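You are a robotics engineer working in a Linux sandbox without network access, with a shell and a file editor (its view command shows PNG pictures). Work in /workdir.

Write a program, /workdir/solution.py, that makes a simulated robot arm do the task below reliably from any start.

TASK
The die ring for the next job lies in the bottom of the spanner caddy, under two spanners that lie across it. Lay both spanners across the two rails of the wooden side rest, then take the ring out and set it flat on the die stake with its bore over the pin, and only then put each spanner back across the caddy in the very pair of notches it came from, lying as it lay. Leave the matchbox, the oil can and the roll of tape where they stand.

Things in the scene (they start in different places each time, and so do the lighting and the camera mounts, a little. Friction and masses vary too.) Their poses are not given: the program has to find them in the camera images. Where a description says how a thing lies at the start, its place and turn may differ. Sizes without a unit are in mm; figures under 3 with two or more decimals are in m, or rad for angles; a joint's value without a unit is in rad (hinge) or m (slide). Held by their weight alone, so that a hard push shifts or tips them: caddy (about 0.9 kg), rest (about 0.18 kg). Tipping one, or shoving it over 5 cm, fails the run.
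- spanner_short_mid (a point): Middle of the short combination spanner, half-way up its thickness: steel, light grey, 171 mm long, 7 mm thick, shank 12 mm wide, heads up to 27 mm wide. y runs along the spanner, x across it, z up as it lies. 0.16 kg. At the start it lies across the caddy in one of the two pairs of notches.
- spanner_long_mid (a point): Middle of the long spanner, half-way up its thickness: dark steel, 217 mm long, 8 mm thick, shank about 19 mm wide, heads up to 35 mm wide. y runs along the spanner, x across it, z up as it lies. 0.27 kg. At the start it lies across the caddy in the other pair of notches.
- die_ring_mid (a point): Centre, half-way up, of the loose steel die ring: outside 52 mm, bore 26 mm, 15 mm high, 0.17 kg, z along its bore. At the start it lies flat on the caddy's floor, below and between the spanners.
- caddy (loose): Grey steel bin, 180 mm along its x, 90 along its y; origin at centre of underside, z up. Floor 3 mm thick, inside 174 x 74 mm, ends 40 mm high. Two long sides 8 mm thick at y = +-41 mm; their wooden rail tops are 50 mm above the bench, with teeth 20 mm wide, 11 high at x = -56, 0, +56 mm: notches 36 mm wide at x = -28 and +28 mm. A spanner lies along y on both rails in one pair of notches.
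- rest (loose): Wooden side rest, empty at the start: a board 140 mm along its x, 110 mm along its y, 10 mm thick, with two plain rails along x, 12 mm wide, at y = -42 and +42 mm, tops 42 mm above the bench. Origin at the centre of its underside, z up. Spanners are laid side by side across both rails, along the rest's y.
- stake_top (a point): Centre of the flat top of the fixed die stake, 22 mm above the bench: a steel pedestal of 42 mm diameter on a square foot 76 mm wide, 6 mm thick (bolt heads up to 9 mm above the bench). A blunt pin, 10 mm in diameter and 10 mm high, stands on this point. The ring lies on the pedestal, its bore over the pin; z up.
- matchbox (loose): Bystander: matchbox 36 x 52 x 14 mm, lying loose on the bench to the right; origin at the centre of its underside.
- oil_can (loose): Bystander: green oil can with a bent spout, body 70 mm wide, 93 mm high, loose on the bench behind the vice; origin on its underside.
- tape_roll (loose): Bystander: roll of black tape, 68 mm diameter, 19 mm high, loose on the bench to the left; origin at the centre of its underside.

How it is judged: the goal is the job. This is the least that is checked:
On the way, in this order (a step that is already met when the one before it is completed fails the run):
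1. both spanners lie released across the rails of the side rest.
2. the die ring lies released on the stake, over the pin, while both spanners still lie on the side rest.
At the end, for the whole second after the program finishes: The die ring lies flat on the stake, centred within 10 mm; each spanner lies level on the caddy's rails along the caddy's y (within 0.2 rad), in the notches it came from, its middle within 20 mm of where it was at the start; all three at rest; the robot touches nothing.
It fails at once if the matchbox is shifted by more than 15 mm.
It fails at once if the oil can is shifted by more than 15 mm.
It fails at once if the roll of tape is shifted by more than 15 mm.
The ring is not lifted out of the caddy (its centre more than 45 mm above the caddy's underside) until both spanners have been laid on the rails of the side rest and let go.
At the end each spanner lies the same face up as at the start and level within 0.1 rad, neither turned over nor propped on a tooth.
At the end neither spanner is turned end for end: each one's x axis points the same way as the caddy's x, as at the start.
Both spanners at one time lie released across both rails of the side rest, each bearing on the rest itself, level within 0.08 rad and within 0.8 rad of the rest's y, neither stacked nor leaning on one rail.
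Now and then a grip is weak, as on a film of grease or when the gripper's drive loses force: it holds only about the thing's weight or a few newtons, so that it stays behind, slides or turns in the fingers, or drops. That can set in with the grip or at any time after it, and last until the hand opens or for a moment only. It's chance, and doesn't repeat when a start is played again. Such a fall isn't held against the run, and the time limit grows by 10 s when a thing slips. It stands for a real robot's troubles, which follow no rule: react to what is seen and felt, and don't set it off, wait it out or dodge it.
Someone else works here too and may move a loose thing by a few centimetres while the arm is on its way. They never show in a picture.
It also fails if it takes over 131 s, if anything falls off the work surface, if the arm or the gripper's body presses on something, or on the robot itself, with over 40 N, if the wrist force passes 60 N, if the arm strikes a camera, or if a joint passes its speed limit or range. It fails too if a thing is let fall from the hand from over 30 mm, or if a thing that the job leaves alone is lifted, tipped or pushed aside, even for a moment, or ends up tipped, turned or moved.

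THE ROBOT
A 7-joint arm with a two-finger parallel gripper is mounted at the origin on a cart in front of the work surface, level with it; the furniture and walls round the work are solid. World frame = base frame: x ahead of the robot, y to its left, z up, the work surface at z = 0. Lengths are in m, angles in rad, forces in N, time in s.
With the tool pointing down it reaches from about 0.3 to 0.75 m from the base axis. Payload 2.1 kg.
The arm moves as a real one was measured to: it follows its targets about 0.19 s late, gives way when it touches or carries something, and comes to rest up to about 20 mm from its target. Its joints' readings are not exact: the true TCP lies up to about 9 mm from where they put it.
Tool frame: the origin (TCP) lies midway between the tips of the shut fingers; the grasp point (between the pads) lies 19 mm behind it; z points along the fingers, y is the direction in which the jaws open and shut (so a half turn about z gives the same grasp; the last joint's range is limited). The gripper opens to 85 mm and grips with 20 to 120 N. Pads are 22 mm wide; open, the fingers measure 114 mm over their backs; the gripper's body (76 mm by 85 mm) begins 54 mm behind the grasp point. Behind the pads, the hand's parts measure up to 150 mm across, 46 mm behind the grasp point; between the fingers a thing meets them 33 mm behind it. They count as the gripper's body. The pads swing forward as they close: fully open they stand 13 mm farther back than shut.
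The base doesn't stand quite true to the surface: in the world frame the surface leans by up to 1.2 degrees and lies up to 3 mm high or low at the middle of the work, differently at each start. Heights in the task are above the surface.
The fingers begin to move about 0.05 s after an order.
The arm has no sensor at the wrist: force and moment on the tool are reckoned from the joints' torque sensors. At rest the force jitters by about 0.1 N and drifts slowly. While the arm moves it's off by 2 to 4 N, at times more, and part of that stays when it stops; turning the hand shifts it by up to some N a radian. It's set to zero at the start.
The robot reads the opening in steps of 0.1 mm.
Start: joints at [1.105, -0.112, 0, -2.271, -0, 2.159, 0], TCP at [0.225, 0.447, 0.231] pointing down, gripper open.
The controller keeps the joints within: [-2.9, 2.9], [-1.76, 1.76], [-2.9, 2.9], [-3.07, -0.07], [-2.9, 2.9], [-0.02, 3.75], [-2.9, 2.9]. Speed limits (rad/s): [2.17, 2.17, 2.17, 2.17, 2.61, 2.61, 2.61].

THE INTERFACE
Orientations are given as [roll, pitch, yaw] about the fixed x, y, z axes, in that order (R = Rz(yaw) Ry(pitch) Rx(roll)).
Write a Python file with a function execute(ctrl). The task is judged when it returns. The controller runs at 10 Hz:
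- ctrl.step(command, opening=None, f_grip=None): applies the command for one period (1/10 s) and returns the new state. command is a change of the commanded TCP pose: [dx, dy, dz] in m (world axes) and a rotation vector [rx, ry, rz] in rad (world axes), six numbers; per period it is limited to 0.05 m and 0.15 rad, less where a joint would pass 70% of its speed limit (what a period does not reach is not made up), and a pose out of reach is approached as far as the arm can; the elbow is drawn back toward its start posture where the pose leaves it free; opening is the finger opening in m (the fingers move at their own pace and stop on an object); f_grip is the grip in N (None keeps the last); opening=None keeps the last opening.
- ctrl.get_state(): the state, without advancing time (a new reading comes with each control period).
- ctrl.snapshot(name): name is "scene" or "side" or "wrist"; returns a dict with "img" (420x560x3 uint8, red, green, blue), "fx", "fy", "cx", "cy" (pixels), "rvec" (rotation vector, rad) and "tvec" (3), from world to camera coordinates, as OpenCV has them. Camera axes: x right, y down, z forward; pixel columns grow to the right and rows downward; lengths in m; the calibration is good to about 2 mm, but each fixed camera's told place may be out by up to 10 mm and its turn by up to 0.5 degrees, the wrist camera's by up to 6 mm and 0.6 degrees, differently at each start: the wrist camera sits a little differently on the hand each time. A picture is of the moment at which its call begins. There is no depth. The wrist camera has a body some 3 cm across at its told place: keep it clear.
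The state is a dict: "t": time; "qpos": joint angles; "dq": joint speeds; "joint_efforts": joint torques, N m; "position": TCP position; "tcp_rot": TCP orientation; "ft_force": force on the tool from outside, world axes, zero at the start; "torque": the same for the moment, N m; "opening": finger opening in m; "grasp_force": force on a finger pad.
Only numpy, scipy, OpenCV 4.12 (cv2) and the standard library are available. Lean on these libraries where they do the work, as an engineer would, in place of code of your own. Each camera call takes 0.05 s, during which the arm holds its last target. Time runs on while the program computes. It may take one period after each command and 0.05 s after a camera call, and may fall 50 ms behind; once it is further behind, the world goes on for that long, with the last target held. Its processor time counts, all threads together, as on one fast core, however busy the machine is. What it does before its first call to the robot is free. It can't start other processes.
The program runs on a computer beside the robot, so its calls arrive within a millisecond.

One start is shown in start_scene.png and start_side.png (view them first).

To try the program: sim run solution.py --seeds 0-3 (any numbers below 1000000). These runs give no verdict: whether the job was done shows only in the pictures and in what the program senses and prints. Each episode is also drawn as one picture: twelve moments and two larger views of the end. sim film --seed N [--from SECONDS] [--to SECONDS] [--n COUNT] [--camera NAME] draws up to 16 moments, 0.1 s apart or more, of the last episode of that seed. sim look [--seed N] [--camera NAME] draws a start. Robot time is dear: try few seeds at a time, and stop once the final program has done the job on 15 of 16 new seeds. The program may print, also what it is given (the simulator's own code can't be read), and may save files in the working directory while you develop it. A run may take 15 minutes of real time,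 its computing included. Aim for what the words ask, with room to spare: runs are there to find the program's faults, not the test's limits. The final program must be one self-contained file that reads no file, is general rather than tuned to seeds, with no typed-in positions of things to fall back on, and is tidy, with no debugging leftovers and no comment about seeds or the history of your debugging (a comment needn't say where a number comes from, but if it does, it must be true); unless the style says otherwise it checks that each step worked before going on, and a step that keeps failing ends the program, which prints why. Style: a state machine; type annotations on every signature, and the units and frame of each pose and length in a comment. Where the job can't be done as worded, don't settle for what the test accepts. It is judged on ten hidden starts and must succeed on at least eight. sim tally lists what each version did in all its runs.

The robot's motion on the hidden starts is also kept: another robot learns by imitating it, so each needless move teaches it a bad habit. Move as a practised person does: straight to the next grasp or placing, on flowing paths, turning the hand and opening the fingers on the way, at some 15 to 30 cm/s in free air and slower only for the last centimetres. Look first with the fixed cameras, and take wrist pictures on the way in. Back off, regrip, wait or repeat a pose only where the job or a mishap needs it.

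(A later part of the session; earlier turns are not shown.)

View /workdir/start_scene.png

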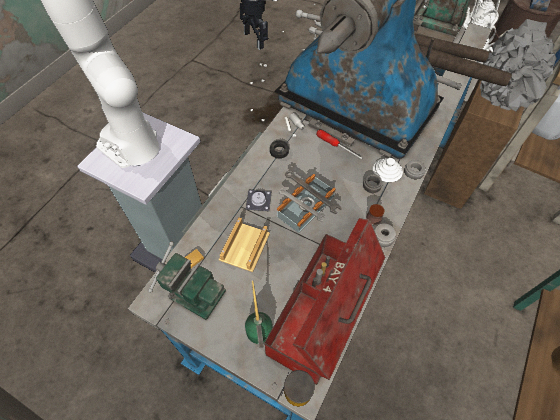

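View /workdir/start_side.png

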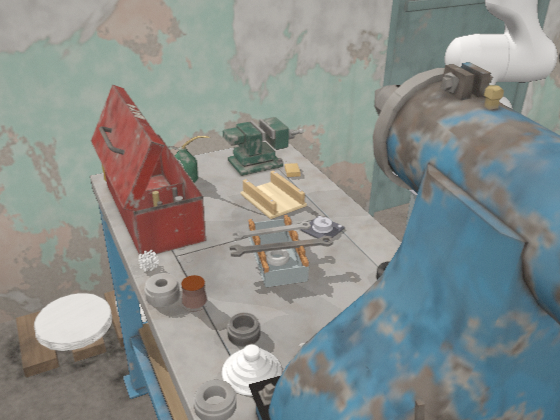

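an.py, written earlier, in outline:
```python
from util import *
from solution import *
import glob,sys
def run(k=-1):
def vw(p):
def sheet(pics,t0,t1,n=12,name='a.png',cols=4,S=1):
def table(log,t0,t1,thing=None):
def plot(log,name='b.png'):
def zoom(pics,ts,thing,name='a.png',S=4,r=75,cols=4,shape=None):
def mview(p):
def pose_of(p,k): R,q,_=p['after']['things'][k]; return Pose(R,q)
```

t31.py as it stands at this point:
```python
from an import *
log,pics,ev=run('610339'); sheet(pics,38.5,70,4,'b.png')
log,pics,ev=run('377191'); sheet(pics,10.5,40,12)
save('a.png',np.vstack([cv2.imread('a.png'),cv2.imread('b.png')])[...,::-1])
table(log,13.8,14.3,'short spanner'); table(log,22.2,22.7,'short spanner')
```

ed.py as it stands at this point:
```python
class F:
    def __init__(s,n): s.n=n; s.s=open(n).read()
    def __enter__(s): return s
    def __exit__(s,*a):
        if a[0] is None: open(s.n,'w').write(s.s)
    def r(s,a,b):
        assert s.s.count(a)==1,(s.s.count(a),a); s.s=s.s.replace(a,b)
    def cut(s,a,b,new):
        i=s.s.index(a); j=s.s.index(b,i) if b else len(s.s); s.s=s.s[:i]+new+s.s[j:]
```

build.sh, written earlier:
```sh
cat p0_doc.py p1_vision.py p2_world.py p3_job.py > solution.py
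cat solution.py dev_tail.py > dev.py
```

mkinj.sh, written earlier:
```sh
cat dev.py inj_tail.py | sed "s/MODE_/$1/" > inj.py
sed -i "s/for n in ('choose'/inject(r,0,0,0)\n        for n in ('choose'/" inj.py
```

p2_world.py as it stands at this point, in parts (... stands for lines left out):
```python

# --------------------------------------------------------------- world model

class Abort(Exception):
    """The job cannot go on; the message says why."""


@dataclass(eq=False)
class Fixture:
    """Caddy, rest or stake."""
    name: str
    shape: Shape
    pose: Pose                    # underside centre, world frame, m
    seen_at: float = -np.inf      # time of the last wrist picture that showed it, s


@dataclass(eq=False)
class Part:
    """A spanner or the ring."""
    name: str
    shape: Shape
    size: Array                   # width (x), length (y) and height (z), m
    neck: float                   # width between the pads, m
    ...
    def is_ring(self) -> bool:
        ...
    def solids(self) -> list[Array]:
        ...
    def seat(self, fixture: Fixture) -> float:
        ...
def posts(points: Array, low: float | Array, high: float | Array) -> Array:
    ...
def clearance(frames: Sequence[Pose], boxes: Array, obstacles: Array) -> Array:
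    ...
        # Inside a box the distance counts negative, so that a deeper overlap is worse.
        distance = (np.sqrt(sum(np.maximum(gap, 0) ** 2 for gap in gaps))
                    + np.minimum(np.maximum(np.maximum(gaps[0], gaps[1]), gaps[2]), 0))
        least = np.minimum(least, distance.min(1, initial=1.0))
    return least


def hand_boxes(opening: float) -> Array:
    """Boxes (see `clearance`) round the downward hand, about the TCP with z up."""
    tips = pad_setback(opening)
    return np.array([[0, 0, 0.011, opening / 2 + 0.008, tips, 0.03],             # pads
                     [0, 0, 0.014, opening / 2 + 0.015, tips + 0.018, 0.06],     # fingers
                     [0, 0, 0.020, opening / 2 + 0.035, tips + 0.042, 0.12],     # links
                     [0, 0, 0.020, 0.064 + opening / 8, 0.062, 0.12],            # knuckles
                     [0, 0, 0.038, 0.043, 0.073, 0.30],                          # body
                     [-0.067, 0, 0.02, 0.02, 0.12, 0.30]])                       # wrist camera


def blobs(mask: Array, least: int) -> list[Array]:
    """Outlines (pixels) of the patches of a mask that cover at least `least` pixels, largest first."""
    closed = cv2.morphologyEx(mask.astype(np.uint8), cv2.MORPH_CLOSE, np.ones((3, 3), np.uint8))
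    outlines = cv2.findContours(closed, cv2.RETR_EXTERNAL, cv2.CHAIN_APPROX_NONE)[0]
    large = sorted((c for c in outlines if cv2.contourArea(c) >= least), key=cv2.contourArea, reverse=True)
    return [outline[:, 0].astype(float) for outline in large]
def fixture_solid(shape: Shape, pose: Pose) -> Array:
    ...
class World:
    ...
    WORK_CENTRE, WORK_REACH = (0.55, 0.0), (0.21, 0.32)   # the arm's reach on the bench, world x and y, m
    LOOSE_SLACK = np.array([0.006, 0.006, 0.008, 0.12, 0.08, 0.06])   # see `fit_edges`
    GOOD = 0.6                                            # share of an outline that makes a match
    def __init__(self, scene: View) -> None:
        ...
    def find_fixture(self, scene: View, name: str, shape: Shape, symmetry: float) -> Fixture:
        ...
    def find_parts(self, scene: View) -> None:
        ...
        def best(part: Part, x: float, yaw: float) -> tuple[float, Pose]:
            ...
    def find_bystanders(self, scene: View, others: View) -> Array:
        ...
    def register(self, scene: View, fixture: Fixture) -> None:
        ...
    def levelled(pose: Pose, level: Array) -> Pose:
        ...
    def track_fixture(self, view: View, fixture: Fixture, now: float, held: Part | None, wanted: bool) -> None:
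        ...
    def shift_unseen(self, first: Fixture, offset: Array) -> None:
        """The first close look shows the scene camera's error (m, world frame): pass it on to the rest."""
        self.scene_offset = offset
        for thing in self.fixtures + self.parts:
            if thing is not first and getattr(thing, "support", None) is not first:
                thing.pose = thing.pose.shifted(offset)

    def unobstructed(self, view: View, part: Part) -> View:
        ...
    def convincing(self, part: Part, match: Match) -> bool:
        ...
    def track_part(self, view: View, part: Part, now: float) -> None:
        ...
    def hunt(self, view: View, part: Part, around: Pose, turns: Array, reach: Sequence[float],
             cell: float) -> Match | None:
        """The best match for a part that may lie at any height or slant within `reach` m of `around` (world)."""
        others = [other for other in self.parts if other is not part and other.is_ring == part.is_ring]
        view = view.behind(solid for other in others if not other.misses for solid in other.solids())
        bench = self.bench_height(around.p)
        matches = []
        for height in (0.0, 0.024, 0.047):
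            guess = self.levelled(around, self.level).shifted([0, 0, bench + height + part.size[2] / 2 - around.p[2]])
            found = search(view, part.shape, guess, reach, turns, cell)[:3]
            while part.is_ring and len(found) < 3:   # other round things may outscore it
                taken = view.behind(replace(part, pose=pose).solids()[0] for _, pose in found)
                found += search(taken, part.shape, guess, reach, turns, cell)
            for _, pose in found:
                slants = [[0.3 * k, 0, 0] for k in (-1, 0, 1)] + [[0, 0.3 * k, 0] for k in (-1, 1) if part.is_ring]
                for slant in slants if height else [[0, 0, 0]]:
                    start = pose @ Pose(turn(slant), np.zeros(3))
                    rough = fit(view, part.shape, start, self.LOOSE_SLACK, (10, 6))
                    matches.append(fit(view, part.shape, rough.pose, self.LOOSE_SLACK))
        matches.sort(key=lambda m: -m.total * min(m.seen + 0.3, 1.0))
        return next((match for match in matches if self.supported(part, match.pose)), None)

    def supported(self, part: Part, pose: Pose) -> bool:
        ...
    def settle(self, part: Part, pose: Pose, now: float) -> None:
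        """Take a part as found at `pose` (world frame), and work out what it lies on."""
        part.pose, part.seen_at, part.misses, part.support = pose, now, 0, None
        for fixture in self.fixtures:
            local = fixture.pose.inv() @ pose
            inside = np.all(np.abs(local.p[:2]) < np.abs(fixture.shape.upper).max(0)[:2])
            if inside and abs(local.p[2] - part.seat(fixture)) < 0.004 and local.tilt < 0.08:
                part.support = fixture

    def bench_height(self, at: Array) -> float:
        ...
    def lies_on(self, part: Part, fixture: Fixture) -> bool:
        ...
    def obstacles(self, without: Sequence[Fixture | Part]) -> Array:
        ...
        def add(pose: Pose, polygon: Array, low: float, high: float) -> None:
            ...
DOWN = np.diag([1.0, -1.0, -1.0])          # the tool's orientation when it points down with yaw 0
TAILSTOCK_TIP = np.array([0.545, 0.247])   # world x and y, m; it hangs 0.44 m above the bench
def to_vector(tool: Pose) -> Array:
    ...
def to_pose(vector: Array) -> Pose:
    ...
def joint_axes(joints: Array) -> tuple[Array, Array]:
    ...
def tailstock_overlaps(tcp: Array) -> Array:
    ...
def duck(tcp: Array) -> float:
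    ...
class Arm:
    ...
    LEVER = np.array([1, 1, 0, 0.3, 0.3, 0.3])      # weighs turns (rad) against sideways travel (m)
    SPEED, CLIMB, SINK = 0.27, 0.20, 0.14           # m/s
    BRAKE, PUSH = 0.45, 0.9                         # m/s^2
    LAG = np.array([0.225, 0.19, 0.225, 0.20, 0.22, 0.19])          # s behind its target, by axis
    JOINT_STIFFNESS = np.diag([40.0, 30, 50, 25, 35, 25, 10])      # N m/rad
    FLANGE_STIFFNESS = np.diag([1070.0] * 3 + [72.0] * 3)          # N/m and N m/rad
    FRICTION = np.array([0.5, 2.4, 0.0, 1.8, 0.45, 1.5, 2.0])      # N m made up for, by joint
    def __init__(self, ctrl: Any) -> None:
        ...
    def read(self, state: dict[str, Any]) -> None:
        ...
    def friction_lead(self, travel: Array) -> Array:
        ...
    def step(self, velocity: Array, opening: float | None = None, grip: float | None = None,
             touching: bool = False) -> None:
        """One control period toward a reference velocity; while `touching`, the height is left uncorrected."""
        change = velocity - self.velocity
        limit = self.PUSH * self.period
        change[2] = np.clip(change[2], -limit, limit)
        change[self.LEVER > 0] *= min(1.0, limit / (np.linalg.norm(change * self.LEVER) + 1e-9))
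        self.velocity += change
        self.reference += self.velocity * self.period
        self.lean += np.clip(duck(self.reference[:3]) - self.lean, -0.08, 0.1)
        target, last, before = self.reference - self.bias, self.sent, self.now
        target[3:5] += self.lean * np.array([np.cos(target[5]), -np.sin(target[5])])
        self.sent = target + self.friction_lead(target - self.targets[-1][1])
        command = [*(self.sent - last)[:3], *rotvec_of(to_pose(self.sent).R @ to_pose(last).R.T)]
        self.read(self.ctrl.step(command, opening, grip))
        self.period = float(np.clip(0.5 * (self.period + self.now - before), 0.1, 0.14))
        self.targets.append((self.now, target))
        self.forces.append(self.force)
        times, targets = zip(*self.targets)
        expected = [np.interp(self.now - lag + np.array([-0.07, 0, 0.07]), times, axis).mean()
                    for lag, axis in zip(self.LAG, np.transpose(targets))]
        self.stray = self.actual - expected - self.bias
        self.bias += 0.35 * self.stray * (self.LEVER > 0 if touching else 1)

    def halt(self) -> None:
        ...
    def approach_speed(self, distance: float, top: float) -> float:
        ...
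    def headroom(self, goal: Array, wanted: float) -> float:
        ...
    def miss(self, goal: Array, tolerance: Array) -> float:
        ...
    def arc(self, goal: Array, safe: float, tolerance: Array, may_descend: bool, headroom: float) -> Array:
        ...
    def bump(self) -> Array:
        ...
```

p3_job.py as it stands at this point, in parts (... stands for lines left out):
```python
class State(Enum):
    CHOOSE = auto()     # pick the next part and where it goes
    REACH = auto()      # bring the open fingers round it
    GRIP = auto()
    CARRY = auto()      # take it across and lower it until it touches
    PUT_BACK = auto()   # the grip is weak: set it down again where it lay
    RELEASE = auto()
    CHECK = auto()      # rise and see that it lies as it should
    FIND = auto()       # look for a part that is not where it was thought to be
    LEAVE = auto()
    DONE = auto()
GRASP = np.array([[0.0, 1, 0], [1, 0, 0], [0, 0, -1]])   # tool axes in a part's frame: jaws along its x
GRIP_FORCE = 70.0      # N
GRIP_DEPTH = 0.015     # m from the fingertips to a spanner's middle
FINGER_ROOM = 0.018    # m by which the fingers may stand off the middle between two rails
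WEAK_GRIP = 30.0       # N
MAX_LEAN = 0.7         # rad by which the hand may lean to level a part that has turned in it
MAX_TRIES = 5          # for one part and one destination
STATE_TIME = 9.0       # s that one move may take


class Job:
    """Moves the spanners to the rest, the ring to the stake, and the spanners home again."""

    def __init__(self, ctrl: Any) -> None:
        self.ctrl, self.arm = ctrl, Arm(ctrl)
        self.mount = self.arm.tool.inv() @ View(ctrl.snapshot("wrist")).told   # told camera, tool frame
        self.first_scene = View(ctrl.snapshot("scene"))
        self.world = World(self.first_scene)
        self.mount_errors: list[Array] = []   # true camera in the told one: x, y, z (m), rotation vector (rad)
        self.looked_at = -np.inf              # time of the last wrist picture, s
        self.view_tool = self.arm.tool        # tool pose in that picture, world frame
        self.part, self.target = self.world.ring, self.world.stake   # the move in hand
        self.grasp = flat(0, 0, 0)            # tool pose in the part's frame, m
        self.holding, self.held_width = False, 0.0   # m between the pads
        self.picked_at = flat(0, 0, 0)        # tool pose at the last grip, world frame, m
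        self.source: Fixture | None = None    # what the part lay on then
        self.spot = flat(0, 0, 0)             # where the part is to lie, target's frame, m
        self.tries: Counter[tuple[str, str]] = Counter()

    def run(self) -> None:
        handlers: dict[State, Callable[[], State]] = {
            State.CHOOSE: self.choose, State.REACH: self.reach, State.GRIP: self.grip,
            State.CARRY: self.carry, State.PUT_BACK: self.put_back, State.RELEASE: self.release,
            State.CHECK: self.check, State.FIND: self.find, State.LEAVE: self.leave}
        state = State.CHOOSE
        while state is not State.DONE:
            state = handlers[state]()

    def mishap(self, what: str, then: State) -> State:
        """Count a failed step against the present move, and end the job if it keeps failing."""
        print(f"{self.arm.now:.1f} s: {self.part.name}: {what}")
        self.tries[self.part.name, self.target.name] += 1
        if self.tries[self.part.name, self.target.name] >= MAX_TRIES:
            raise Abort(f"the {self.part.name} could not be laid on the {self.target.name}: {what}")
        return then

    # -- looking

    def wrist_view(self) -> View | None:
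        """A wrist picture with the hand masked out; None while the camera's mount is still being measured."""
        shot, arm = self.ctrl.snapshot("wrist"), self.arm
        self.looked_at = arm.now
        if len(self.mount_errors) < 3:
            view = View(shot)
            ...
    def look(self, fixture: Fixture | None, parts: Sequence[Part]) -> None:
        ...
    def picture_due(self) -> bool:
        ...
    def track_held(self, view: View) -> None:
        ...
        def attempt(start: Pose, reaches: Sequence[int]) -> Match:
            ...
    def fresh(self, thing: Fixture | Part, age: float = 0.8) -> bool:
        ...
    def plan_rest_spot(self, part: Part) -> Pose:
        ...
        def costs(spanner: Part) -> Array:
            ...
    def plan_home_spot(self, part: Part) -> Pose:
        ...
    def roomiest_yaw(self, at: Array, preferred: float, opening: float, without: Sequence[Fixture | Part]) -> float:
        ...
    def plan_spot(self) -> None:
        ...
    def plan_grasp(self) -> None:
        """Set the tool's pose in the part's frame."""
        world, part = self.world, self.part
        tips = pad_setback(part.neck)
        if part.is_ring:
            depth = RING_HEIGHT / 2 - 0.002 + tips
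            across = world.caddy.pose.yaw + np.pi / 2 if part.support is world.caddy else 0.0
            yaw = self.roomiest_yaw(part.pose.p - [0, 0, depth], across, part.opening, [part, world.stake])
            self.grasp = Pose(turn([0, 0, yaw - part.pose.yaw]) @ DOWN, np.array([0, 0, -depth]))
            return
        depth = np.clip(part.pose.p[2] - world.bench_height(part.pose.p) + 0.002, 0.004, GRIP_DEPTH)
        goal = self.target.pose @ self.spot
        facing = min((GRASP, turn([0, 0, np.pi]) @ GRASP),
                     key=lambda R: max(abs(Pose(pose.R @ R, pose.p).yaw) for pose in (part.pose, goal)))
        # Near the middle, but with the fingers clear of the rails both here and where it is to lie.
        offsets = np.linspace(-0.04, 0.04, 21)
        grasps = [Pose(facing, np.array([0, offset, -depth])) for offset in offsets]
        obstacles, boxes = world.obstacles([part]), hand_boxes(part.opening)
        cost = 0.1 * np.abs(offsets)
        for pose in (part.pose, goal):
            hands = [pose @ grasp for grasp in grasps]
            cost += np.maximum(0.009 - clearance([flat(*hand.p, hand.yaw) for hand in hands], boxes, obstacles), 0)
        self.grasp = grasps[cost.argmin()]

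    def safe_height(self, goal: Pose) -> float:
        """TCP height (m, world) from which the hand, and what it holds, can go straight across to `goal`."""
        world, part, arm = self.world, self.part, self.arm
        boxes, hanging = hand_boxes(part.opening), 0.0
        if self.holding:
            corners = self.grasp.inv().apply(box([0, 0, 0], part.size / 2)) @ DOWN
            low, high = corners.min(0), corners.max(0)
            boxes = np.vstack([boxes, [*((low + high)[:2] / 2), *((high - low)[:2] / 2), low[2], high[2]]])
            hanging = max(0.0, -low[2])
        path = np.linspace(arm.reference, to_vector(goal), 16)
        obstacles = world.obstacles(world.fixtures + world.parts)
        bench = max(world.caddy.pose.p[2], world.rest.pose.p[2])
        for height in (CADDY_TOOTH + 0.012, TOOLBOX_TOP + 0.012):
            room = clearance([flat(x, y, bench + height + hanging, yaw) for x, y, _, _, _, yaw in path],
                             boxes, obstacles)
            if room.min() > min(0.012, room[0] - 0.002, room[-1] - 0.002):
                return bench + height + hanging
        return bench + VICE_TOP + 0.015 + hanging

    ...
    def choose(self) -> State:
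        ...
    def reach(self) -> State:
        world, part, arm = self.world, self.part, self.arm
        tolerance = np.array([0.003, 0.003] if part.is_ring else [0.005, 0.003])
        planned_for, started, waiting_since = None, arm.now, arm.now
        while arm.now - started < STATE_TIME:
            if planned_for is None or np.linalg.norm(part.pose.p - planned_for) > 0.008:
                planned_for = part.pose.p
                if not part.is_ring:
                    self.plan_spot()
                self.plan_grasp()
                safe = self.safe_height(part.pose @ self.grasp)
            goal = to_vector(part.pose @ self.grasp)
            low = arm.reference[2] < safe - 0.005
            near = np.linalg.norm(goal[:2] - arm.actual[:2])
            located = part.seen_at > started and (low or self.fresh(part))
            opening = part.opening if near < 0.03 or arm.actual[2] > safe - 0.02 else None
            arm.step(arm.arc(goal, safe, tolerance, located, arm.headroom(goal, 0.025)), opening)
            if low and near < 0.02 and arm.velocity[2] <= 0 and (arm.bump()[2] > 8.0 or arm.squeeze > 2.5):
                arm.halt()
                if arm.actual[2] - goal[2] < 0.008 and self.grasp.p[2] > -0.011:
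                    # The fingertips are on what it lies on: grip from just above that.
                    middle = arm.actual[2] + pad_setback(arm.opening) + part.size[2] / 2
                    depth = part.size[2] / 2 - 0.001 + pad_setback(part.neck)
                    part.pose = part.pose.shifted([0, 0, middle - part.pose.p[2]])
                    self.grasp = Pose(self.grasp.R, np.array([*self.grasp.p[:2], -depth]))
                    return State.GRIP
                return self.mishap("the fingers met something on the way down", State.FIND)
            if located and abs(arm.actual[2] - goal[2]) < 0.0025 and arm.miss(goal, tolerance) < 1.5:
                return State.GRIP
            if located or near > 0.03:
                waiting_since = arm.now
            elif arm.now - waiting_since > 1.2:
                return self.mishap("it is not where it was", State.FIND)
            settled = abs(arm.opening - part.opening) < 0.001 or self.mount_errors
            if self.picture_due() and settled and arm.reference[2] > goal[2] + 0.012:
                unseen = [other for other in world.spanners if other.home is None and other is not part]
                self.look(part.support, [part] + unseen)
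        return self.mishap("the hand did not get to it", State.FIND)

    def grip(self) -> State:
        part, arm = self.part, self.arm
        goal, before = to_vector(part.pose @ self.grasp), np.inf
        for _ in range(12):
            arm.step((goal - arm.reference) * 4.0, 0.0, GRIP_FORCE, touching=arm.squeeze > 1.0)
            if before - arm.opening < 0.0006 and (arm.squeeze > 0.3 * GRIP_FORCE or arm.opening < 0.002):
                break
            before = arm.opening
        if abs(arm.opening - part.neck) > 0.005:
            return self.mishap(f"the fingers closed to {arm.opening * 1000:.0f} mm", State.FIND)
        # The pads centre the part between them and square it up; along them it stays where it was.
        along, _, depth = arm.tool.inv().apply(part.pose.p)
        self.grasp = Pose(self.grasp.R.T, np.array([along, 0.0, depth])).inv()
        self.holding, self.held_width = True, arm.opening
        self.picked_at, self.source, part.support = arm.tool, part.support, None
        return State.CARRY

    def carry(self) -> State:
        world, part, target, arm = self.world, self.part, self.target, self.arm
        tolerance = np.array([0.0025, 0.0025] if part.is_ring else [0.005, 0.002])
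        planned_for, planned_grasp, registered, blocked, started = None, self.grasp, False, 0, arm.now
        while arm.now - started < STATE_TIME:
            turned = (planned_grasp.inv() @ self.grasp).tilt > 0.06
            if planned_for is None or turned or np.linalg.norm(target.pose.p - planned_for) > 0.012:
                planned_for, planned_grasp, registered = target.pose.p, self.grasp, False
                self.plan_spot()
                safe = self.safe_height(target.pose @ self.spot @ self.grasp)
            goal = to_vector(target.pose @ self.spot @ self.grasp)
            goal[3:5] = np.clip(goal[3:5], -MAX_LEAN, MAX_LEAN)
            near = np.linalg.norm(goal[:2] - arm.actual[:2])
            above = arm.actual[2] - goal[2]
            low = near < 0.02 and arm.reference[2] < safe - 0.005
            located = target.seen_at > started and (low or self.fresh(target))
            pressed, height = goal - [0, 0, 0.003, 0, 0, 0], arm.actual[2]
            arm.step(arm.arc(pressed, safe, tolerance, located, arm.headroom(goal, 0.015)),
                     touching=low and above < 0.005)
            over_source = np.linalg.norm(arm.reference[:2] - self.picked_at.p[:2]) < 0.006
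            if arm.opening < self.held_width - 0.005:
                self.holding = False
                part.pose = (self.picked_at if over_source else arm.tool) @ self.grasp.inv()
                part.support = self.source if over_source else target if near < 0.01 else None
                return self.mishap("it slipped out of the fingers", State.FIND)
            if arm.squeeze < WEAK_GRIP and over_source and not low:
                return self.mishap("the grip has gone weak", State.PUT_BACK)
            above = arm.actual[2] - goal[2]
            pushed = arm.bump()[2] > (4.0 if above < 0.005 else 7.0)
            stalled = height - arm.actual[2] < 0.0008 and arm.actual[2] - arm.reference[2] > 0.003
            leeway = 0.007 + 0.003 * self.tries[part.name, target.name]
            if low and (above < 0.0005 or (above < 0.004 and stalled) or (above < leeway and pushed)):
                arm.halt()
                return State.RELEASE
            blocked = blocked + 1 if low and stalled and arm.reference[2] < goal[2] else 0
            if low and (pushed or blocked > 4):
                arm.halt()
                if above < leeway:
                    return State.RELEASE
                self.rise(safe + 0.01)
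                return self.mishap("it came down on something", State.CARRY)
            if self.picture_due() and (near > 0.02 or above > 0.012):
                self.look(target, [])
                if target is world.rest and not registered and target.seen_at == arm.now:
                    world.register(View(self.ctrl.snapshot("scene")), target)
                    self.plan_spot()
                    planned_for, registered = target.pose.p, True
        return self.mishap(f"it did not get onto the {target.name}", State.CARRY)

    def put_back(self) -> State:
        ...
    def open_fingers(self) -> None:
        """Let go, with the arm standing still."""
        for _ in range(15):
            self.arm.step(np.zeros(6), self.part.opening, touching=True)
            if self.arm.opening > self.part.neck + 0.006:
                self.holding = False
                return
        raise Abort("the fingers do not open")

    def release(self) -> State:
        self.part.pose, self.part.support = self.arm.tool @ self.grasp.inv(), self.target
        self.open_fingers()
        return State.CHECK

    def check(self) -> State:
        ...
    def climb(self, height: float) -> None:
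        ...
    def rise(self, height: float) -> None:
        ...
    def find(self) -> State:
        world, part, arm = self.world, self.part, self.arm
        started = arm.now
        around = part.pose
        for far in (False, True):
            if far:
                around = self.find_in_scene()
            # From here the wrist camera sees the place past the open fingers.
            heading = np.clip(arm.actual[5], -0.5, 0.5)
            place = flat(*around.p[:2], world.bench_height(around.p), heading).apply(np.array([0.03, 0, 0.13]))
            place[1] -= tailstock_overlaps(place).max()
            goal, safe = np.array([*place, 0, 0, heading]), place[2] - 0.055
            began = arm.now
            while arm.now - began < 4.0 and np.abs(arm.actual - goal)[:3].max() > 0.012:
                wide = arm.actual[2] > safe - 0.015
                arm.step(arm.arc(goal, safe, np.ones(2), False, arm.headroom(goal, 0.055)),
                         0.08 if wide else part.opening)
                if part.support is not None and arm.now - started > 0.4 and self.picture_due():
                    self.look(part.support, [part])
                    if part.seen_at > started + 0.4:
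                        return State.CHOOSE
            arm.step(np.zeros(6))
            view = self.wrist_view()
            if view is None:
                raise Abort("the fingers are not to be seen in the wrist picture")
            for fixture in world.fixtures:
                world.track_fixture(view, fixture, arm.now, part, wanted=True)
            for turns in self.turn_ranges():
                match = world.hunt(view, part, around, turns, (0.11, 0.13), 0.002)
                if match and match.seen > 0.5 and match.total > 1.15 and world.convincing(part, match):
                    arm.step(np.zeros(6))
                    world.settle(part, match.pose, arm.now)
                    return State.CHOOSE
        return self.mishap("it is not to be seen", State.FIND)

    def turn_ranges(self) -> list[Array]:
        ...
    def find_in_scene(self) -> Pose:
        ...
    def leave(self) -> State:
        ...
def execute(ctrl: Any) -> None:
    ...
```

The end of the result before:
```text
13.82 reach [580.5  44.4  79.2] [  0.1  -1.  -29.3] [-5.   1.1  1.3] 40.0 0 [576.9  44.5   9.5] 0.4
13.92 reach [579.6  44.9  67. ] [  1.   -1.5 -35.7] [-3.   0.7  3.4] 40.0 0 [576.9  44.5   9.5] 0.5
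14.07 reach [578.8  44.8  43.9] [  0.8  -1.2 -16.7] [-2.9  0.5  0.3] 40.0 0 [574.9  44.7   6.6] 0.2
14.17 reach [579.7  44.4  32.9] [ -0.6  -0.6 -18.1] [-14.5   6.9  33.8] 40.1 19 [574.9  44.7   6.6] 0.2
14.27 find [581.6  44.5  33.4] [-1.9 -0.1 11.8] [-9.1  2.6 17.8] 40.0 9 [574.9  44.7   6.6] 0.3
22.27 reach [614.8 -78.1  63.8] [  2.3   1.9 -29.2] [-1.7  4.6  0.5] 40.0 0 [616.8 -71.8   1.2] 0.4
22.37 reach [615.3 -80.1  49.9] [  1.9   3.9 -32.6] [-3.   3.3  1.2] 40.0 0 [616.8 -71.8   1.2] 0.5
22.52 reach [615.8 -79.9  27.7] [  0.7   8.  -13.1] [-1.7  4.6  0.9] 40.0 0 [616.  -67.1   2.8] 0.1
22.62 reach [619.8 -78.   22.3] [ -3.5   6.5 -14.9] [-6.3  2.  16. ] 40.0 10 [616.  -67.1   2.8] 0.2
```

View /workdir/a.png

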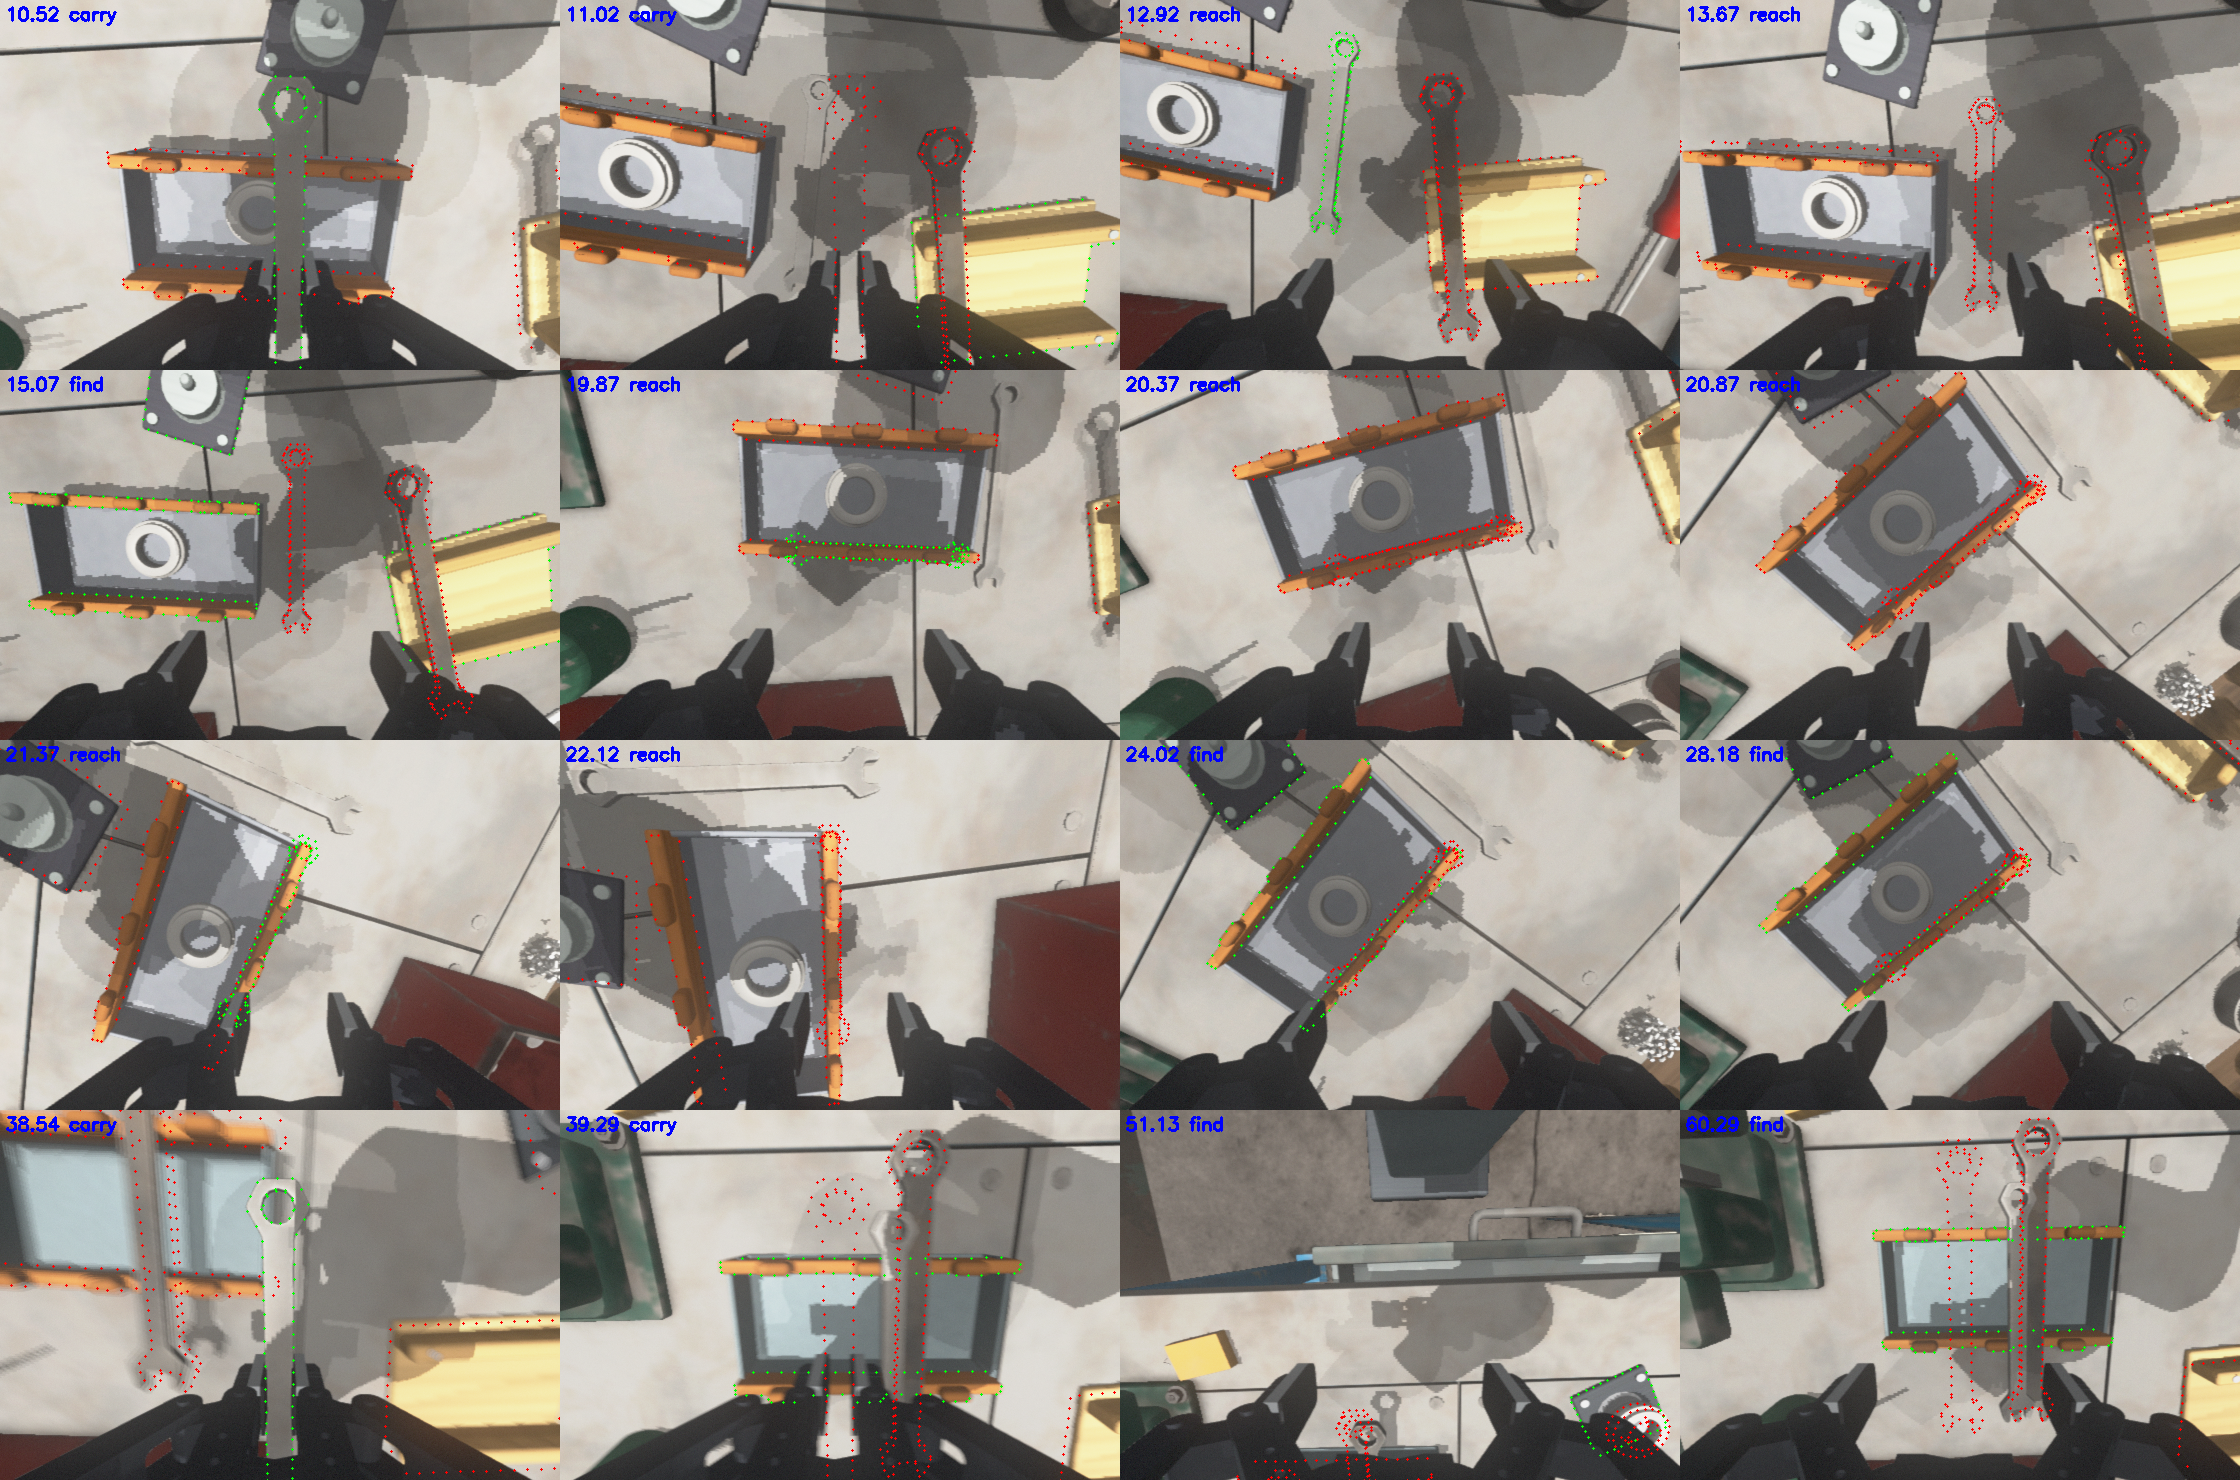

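```bash
cd /workdir && cat > t31.py <<'E'
from an import *
for k in ('516625','766470','491556'):
    log,pics,ev=run(k); t=[t for t,n,p in ev if n=='carry' and p=='ring'][0]; print(k); table(log,t-.35,t+.9)
E
python3 t31.py
```

```text
516625
16.48 grip [614.7 -11.7   6. ] [ 4.9 -0.7  0.8] [-1.1 -1.8  0.5] 68.3 0
16.58 grip [618.  -11.8   8. ] [ 1.7 -0.6 -1.3] [-3.2 -0.1 -0.4] 53.7 0
16.68 grip [621.2 -11.9  10.3] [-1.6 -0.5 -3.8] [-1.3 -2.  -2.9] 47.8 72
16.78 grip [621.1 -11.8   9.7] [-1.4 -0.6 -3.3] [-2.5 -2.9 -2.9] 47.8 72
16.88 carry [620.9 -11.8   9.2] [-1.3 -0.6  6.2] [-2.7 -2.7 -2.9] 49.1 36
17.03 carry [619.3 -11.9  11.7] [ 0.3 -0.5 21.6] [-1.3 -2.1 -5.4] 49.5 26
17.13 put_b [619.  -11.9  19.5] [ 1.9  0.1 -9.6] [-2.2 -1.  -2.7] 46.4 0
17.23 put_b [622.7 -12.1  26.9] [ -1.6   0.3 -17.1] [-1.8 -1.   0.2] 30.8 0
17.33 put_b [623.  -12.1  24.4] [-0.3 -0.   2.5] [-2.4 -0.6  0.8] 28.7 0
17.43 put_b [622.2 -12.1  22.5] [ 0.4 -0.   4.4] [-0.9 -1.7 -0.7] 43.5 0
17.53 put_b [623.  -12.1  23.8] [-0.3 -0.   3. ] [-1.  -1.2 -1.2] 58.3 0
17.63 find [623.5 -12.1  24.9] [-0.8  0.  11.1] [-1.5 -2.  -1.4] 72.4 0
766470
15.92 grip [579.3  41.    1.8] [-1.7  0.5 -1.6] [-2.1  0.1  2.1] 68.3 0
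16.02 grip [579.8  40.9   2. ] [-2.2  0.6 -1.7] [-2.   1.   2.2] 53.7 0
16.12 grip [581.   40.9   3.7] [-3.3  0.6 -3.5] [ 0.   1.5 -0.9] 48.6 72
16.22 grip [580.1  40.9   2.6] [-2.5  0.6 -2.4] [-1.7  1.2  4.9] 48.6 73
16.32 carry [580.2  40.9   2.6] [-2.5  0.6  6.6] [-1.3  1.1  3.2] 48.6 73
16.47 carry [578.6  40.7   4.3] [-0.9  0.8 22.9] [-1.5  1.1 -3.3] 48.6 72
16.57 carry [577.4  40.2  10.4] [ 0.2  1.3 41.9] [-2.   1.9 -4.7] 50.0 27
16.67 put_b [578.1  40.   24.9] [  1.8   0.8 -18.5] [-3.   1.3 -1.5] 47.6 0
16.77 put_b [583.3  40.2  36.4] [ -3.3   0.7 -33.4] [-1.1  0.9  2.7] 32.0 0
16.87 put_b [583.4  40.5  31. ] [-0.1 -0.3  5.4] [-0.9  2.2  1.4] 29.9 0
16.97 put_b [579.9  40.3  27.5] [ 3.4 -0.1  8.9] [-0.1  1.  -1. ] 44.7 0
17.07 put_b [578.9  39.9  34.9] [4.4 0.3 1.5] [-2.7  0.1 -0.5] 59.5 0
491556
16.23 grip [560.8 -45.5   7.3] [-1.7 -0.7 -0.4] [4.3 1.6 1.9] 68.3 0
16.33 grip [559.7 -46.    6.4] [-0.6 -0.1  0.5] [3.5 0.5 1.4] 53.7 0
16.43 grip [560.2 -47.9   8.1] [-1.2  1.7 -1.2] [ 1.   0.1 -2.1] 48.5 72
16.53 grip [559.2 -47.7   7.2] [-0.1  1.5 -0.4] [ 3.  -0.9 -0.3] 48.5 73
16.63 carry [559.2 -47.2   7.2] [-0.1  1.   8.6] [ 2.7 -0.6  1.7] 48.5 74
16.78 carry [557.2 -45.8   9.3] [ 1.8 -0.4 24.5] [ 3.3 -0.1 -2.5] 49.1 47
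16.88 carry [556.7 -45.5  16.6] [ 2.4 -0.6 42.2] [ 3.6 -0.5 -2.8] 49.1 24
16.98 put_b [558.4 -44.9  34.5] [  0.5  -2.6 -21.8] [0.6 2.2 0.1] 36.3 0
17.08 put_b [563.7 -44.4  46.7] [ -5.3  -0.4 -12.2] [3.2 0.2 3.2] 34.3 0
17.18 put_b [561.2 -44.1  44.9] [ -2.7  -0.8 -10.4] [3.9 0.4 0.7] 49.1 0
17.28 put_b [557.7 -43.4  44.2] [ 0.7 -1.4 -9.7] [ 2.5  1.  -0.9] 63.8 0
17.38 find [555.4 -43.3  44.9] [ 3.  -1.6 -1.2] [ 4.   1.1 -0.7] 73.9 0
```

```bash
cd /workdir && cat > t32.py <<'E'
from an import *
W={}
for d in sorted(glob.glob('runs/r*')):
    try: log,pics,ev=pickle.load(open(d+'/log.pkl','rb'))
    except Exception: continue
    for a,b in zip(log,log[1:]):
        if a.get('state')=='grip' and b.get('state')=='carry': W.setdefault(a['part'],[]).append(a['opening']*1e3)
    print(d[-6:],'%.0f'%max(np.linalg.norm(n['ft_force']) for n in log),end=' | ')
for k,v in W.items(): print(k,np.percentile(v,[0,10,50,90,100]).round(1))
log,pics,ev=run('377191')
w=World(View([p for p in pics if p['name']=='scene'][0]))
for p in pics:
    if p['name']=='wrist' and 12.5<p['s']['t']<20 and 'after' in p:
        v=mview(p); ps=Pose(*log[[i for i,n in enumerate(log) if n['t']>14.2][0]]['things']['short spanner'][:2])
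        m=fit(v,SH['short spanner'],fit(v,SH['short spanner'],ps,World.LOOSE_SLACK,(10,6)).pose,World.LOOSE_SLACK); print('%.1f'%p['s']['t'],np.round([m.across_x,m.across_y,m.seen],2),m.pose.p.round(4), 'warm',np.median(sample(v.channels,v.project(m.pose.apply(np.outer(np.linspace(-.05,.05,9),[0,1,0]))))[:,0]).round(3))
E
python3 t32.py
```

```text
558754 9 | 113906 10 | 148923 27 | 430525 9 | 439774 8 | 447796 14 | 516625 14 | 544810 9 | 925934 11 | 930173 9 | 951680 12 | 018229 9 | 104256 10 | 560541 18 | 577089 7 | 659500 41 | 666768 13 | 679934 9 | 758764 8 | 766470 7 | 774248 10 | 003722 25 | 156878 8 | 377191 37 | 411173 15 | 491556 8 | 567542 17 | 610339 28 | long spanner [15.5 16.1 16.6 16.7 16.8]
short spanner [10.6 10.7 10.9 11.  11. ]
ring [45.3 47.9 48.3 48.6 48.7]
12.9 [0.69 0.67 1.  ] [0.5749 0.044  0.0088] warm 0.028
13.2 [0.77 0.78 0.98] [0.5751 0.0442 0.0074] warm 0.028
13.4 [0.68 0.85 1.  ] [0.5761 0.0451 0.0124] warm 0.027
13.7 [0.64 0.81 1.  ] [0.5733 0.0442 0.007 ] warm 0.025
13.9 [0.7  0.65 1.  ] [0.5726 0.0442 0.0041] warm 0.025
15.1 [0.42 0.67 1.  ] [0.5772 0.0426 0.0082] warm 0.027
18.5 [0.78 0.45 1.  ] [ 0.5718  0.0457 -0.0047] warm 0.029
19.9 [0.77 0.42 1.  ] [ 0.5729  0.0485 -0.0113] warm 0.03
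```

```bash
cd /workdir && cat > e1.py <<'E'
from ed import F
with F('p2_world.py') as f:
    f.r('''@dataclass(eq=False)
class Fixture:''','''class Collision(Exception):
    """The hand, or what it holds, is pressing hard on something."""


@dataclass(eq=False)
class Fixture:''')
    f.cut('def hand_boxes','def blobs','''def hand_boxes(opening: float) -> Array:
    """Boxes (see `clearance`) round the downward hand at an opening (m), about the TCP with z up."""
    tips = pad_setback(opening)
    return np.array([[0, 0, 0.011, opening / 2 + 0.008, tips, 0.03],             # pads
                     [0, 0, 0.014, opening / 2 + 0.015, tips + 0.018, 0.06],     # fingers
                     [0, 0, 0.020, opening / 2 + 0.035, tips + 0.042, 0.12],     # links
                     [0, 0, 0.020, 0.064 + opening / 8, 0.062, 0.12],            # knuckles
                     [0, 0, 0.038, 0.043, 0.073, 0.30],                          # body
                     [-0.067, 0, 0.02, 0.02, 0.12, 0.30]])                       # wrist camera


''')
    f.r('''        for thing in self.fixtures + self.parts:
            if thing is not first and getattr(thing, "support", None) is not first:
                thing.pose = thing.pose.shifted(offset)
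''','''        for fixture in self.fixtures:
            if fixture is not first:
                for thing in [fixture] + [part for part in self.parts if part.support is fixture]:
                    thing.pose = thing.pose.shifted(offset)
''')
    f.cut('                slants = [[0.3 * k','                    start = pose @','''                for slant in slants if height else slants[:1]:
''')
    f.r('''        matches = []
        for height in (0.0, 0.024, 0.047):''','''        slants = [[0, 0, 0], [0.3, 0, 0], [-0.3, 0, 0]]   # rotation vectors, rad, part's frame
        if part.is_ring:
            slants = at_height(np.vstack([[0, 0], circle(0, 0, 0.3, 4), circle(0, 0, 0.6, 8)]), 0.0)
        matches = []
        for height in (0.0, 0.024, 0.047):''')
    f.r('''        return next((match for match in matches if self.supported(part, match.pose)), None)
''','''        return next((m for m in matches if self.supported(part, m.pose) and self.steely(view, part, m.pose)), None)

    @staticmethod
    def steely(view: View, part: Part, pose: Pose) -> bool:
        """Whether the picture is grey where a part at `pose` (world frame) would be; a wooden rail is not."""
        body = circle(0, 0, 0.02, 12) if part.is_ring else np.outer(np.linspace(-0.05, 0.05, 12), [0, 1])
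        pixels = view.project(pose.apply(at_height(body, part.size[2] / 2)))
        return np.median(sample(view.channels, pixels)[:, 0]) < 0.12
''')
    f.r('''    def __init__(self, ctrl: Any) -> None:
        self.ctrl = ctrl
''','''    MAX_FORCE = 25.0                                               # N on the tool

    def __init__(self, ctrl: Any) -> None:
        self.ctrl = ctrl
''')
    f.r('''by joint

    MAX_FORCE''','''by joint
    MAX_FORCE''')
    f.r('''        """One control period toward a reference velocity; while `touching`, the height is left uncorrected."""
''','''        """`advance`, but raising Collision if the force on the tool gets too high."""
        self.advance(velocity, opening, grip, touching)
        if np.linalg.norm(self.force) > self.MAX_FORCE:
            raise Collision

    def give_way(self) -> None:
        """Stop, and move with the force on the tool until it has eased."""
        self.halt()
        for _ in range(10):
            force = np.linalg.norm(self.force)
            if force < 0.4 * self.MAX_FORCE:
                return
            self.advance(np.array([*(0.04 * self.force / force), 0, 0, 0]), None, None, True)
        raise Abort("the hand is stuck")

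    def advance(self, velocity: Array, opening: float | None, grip: float | None, touching: bool) -> None:
        """One control period toward a reference velocity (m/s and rad/s, world frame), opening (m) and grip (N).

        While `touching`, an error in height is left uncorrected.
        """
''')
with F('p3_job.py') as f:
    f.r('''            state = handlers[state]()
''','''            try:
                state = handlers[state]()
            except Collision:
                self.arm.give_way()
                then = State.FIND if not self.holding else State.PUT_BACK if self.over_source() else State.CARRY
                state = self.mishap("the hand ran into something", then)
''')
    f.r('''        self.holding, self.held_width = False, 0.0   # m between the pads
''','''        self.span = self.part.opening         # finger opening with which the part is approached, m
        self.holding = False
        self.held_width = 0.0                 # finger opening at the last grip, m
''')
    f.r('''    # -- looking
''','''    def over_source(self) -> bool:
        """Whether the hand is still straight above the place of its last grip."""
        return np.linalg.norm(self.arm.reference[:2] - self.picked_at.p[:2]) < 0.006

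    # -- looking
''')
    f.cut('        """Set the tool\'s pose in the part','    def safe_height','''        """Set the tool's pose in the part's frame, and the opening with which to go there."""
        world, part = self.world, self.part
        self.span = part.opening
        if part.is_ring:
            depth = RING_HEIGHT / 2 - 0.002 + pad_setback(part.neck)
            if part.pose.tilt > 0.2:   # the jaws close along its level diameter
                yaw = np.arctan(part.pose.R[1, 2] / part.pose.R[0, 2])
            else:
                across = world.caddy.pose.yaw + np.pi / 2 if part.support is world.caddy else 0.0
                yaw = self.roomiest_yaw(part.pose.p - [0, 0, depth], across, part.opening, [part])
            self.grasp = Pose(turn([0, 0, yaw - part.pose.yaw]) @ DOWN, np.array([0, 0, -depth]))
            return
        depth = np.clip(part.pose.p[2] - world.bench_height(part.pose.p) + 0.002, 0.004, GRIP_DEPTH)
        goal = self.target.pose @ self.spot
        facing = min((GRASP, turn([0, 0, np.pi]) @ GRASP),
                     key=lambda R: max(abs(Pose(pose.R @ R, pose.p).yaw) for pose in (part.pose, goal)))
        offsets = np.linspace(-0.052, 0.052, 27)
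        grasps = [Pose(facing, np.array([0, offset, -depth])) for offset in offsets]
        obstacles = world.obstacles([part])

        def crowding(pose: Pose, opening: float) -> Array:
            """By how much (m) each grasp lacks room with the spanner at `pose` (world frame)."""
            hands = [flat(*hand.p, hand.yaw) for hand in (pose @ grasp for grasp in grasps)]
            return np.maximum(0.009 - clearance(hands, hand_boxes(opening), obstacles), 0)

        # Near the middle, but with the fingers clear of other things both here and where it is to lie.
        if part.support is None and crowding(part.pose, self.span)[np.abs(offsets) < 0.02].min() > 0:
            self.span = part.neck + 0.012
        here = crowding(part.pose, self.span) * (3 if part.support is None else 1)
        self.grasp = grasps[np.argmin(0.1 * np.abs(offsets) + here + crowding(goal, part.opening))]

''')
    f.r("opening = part.opening if near < 0.03 or","opening = self.span if near < 0.03 or")
    f.r("abs(arm.opening - part.opening) < 0.001","abs(arm.opening - self.span) < 0.001")
    f.cut('                if arm.actual[2] - goal[2] < 0.008 and','                    depth = part.size','''                middle = arm.actual[2] + pad_setback(arm.opening) + part.size[2] / 2
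                if abs(middle - part.pose.p[2]) < 0.006:
                    # The fingertips are on what it lies on: grip from just above that.
''')
    f.r('''        if abs(arm.opening - part.neck) > 0.005:
''','''        if not -0.005 < arm.opening - part.neck < 0.003 - 0.002 * arm.squeeze / GRIP_FORCE:   # the pads give
''')
    f.r("            over_source = np.linalg.norm(arm.reference[:2] - self.picked_at.p[:2]) < 0.006\n","            over_source = self.over_source()\n")
    f.r("leeway = 0.007 + 0.003 * self.tries[part.name, target.name]","leeway = 0.007 + 0.003 * min(self.tries[part.name, target.name], 2)")
    f.r('''            place = flat(*around.p[:2], world.bench_height(around.p), heading).apply(np.array([0.03, 0, 0.13]))
''','''            aside = 0.02 * (0, 0, 1, -1, 0)[self.tries[part.name, self.target.name]]   # a new try, a new angle
            place = flat(*around.p[:2], world.bench_height(around.p), heading).apply(np.array([0.03, aside, 0.13]))
''')
    f.r("0.08 if wide else part.opening)","0.08 if wide else self.span)")
    f.r("                if part.support is not None and arm.now - started > 0.4 and self.picture_due():","                if lying and arm.now - started > 0.4 and self.picture_due():")
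    f.r('''        around = part.pose
        for far''','''        around, lying = part.pose, part.support is not None or world.supported(part, part.pose)
        for far''')
    f.r("self.arm.step(np.zeros(6), self.part.opening, touching=True)","self.arm.step(np.zeros(6), self.span, touching=True)")
    f.r('''        self.part.pose, self.part.support = self.arm.tool @ self.grasp.inv(), self.target
''','''        self.part.pose, self.part.support = self.arm.tool @ self.grasp.inv(), self.target
        self.span = self.part.opening
''')
E
python3 e1.py && sh build.sh && sh mkinj.sh drop && sim run inj.py --seeds 15,16,19 | cut -c1-420
```

```text
seed 15: ran (19.53 s, 0.53 s of it while the program computed)
  peaks (forces smoothed over 0.04 s; joint_speed as a share of its limit): {'wrist_N': 15.82, 'joint_speed': 0.36}
  printed:
    inject 5.5 ('long spanner', 'rest') 0.27
    6.0 s: long spanner: it slipped out of the fingers
    9.0 s: long spanner: the fingers met something on the way down
    11.2 s: long spanner: the fingers met something on the way down
    16.5 s: long spanner: it came down on something
    18.2 s: long spanner: it came down on something
    ABORT the long spanner could not be laid on the rest: it came down on something
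    
    end [-175.4  128.1    0.     0.   336.6  -93.2] mount [-0.1  4.1 -3.2] maxcpu 0.81
    054531 caddy [ 0.57 -0.14] rest [0.68 0.12]
seed 16: ran (43.66 s, 0.86 s of it while the program computed)
  peaks (forces smoothed over 0.04 s; joint_speed as a share of its limit): {'wrist_N': 13.17, 'joint_speed': 0.43}; upsets: ['rest was moved 20 mm at 1.8 s']
  printed:
    inject 5.3 ('long spanner', 'rest') 0.50
    6.0 s: long spanner: it slipped out of the fingers
    inject 22.1 ('ring', 'stake') 0.53
    22.6 s: ring: it slipped out of the fingers
    DONE
    11s l g(52 0 0.00) d(-4.8 0.7 2.3) spot(52 24) | 17s s g(-4 -14 0.00) d(-0.8 0.8 1.5) spot(-4 -18) | 30s r g(1 -7 0.00) d(0.9 2.1 0.2) spot(0 0) | 36s s g(-6 -14 0.00) d(-1.5 -0.7 -1.3) spot(27 -4) | 42s l g(10 -14 0.00) d(0.4 -1.7 -0.7) spot(-27 1)
    end [ 0.3 -1.4 -0.9 -0.1  1.9  3.2] mount [ 4.  -0.1 -2.3] maxcpu 0.84
    107891 caddy [ 0.57 -0.08] rest [0.62 0.21]
seed 19: ran (45.86 s, 0.81 s of it while the program computed)
  peaks (forces smoothed over 0.04 s; joint_speed as a share of its limit): {'wrist_N': 13.89, 'joint_speed': 0.44}
  printed:
    inject 13.1 ('long spanner', 'rest') 0.62
    13.7 s: long spanner: it slipped out of the fingers
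    inject 24.5 ('ring', 'stake') 0.12
    25.0 s: ring: it slipped out of the fingers
    30.8 s: ring: it came down on something
    DONE
    8s s g(-7 -13 0.00) d(-0.3 1.5 0.0) spot(-4 -18) | 19s l g(50 -2 0.00) d(0.6 -1.1 1.3) spot(52 24) | 32s r g(-3 -7 0.00) d(3.7 -3.2 11.5) spot(0 0) | 37s l g(5 -16 0.00) d(-0.8 -0.4 0.5) spot(30 -3) | 44s s g(-5 -14 0.00) d(-1.6 -0.6 -1.0) spot(-28 -3)
    end [ 0.  -0.1  0.1 -0.9  3.7 -0.8] mount [2.4 1.7 1.4] maxcpu 0.86
    153109 caddy [ 0.61 -0.13] rest [0.65 0.22]
seed 15 drawn, picture: /workdir/pics/film_55_15.png
seed 16 drawn, picture: /workdir/pics/film_55_16.png
seed 19 drawn, picture: /workdir/pics/film_55_19.png
3 run
```

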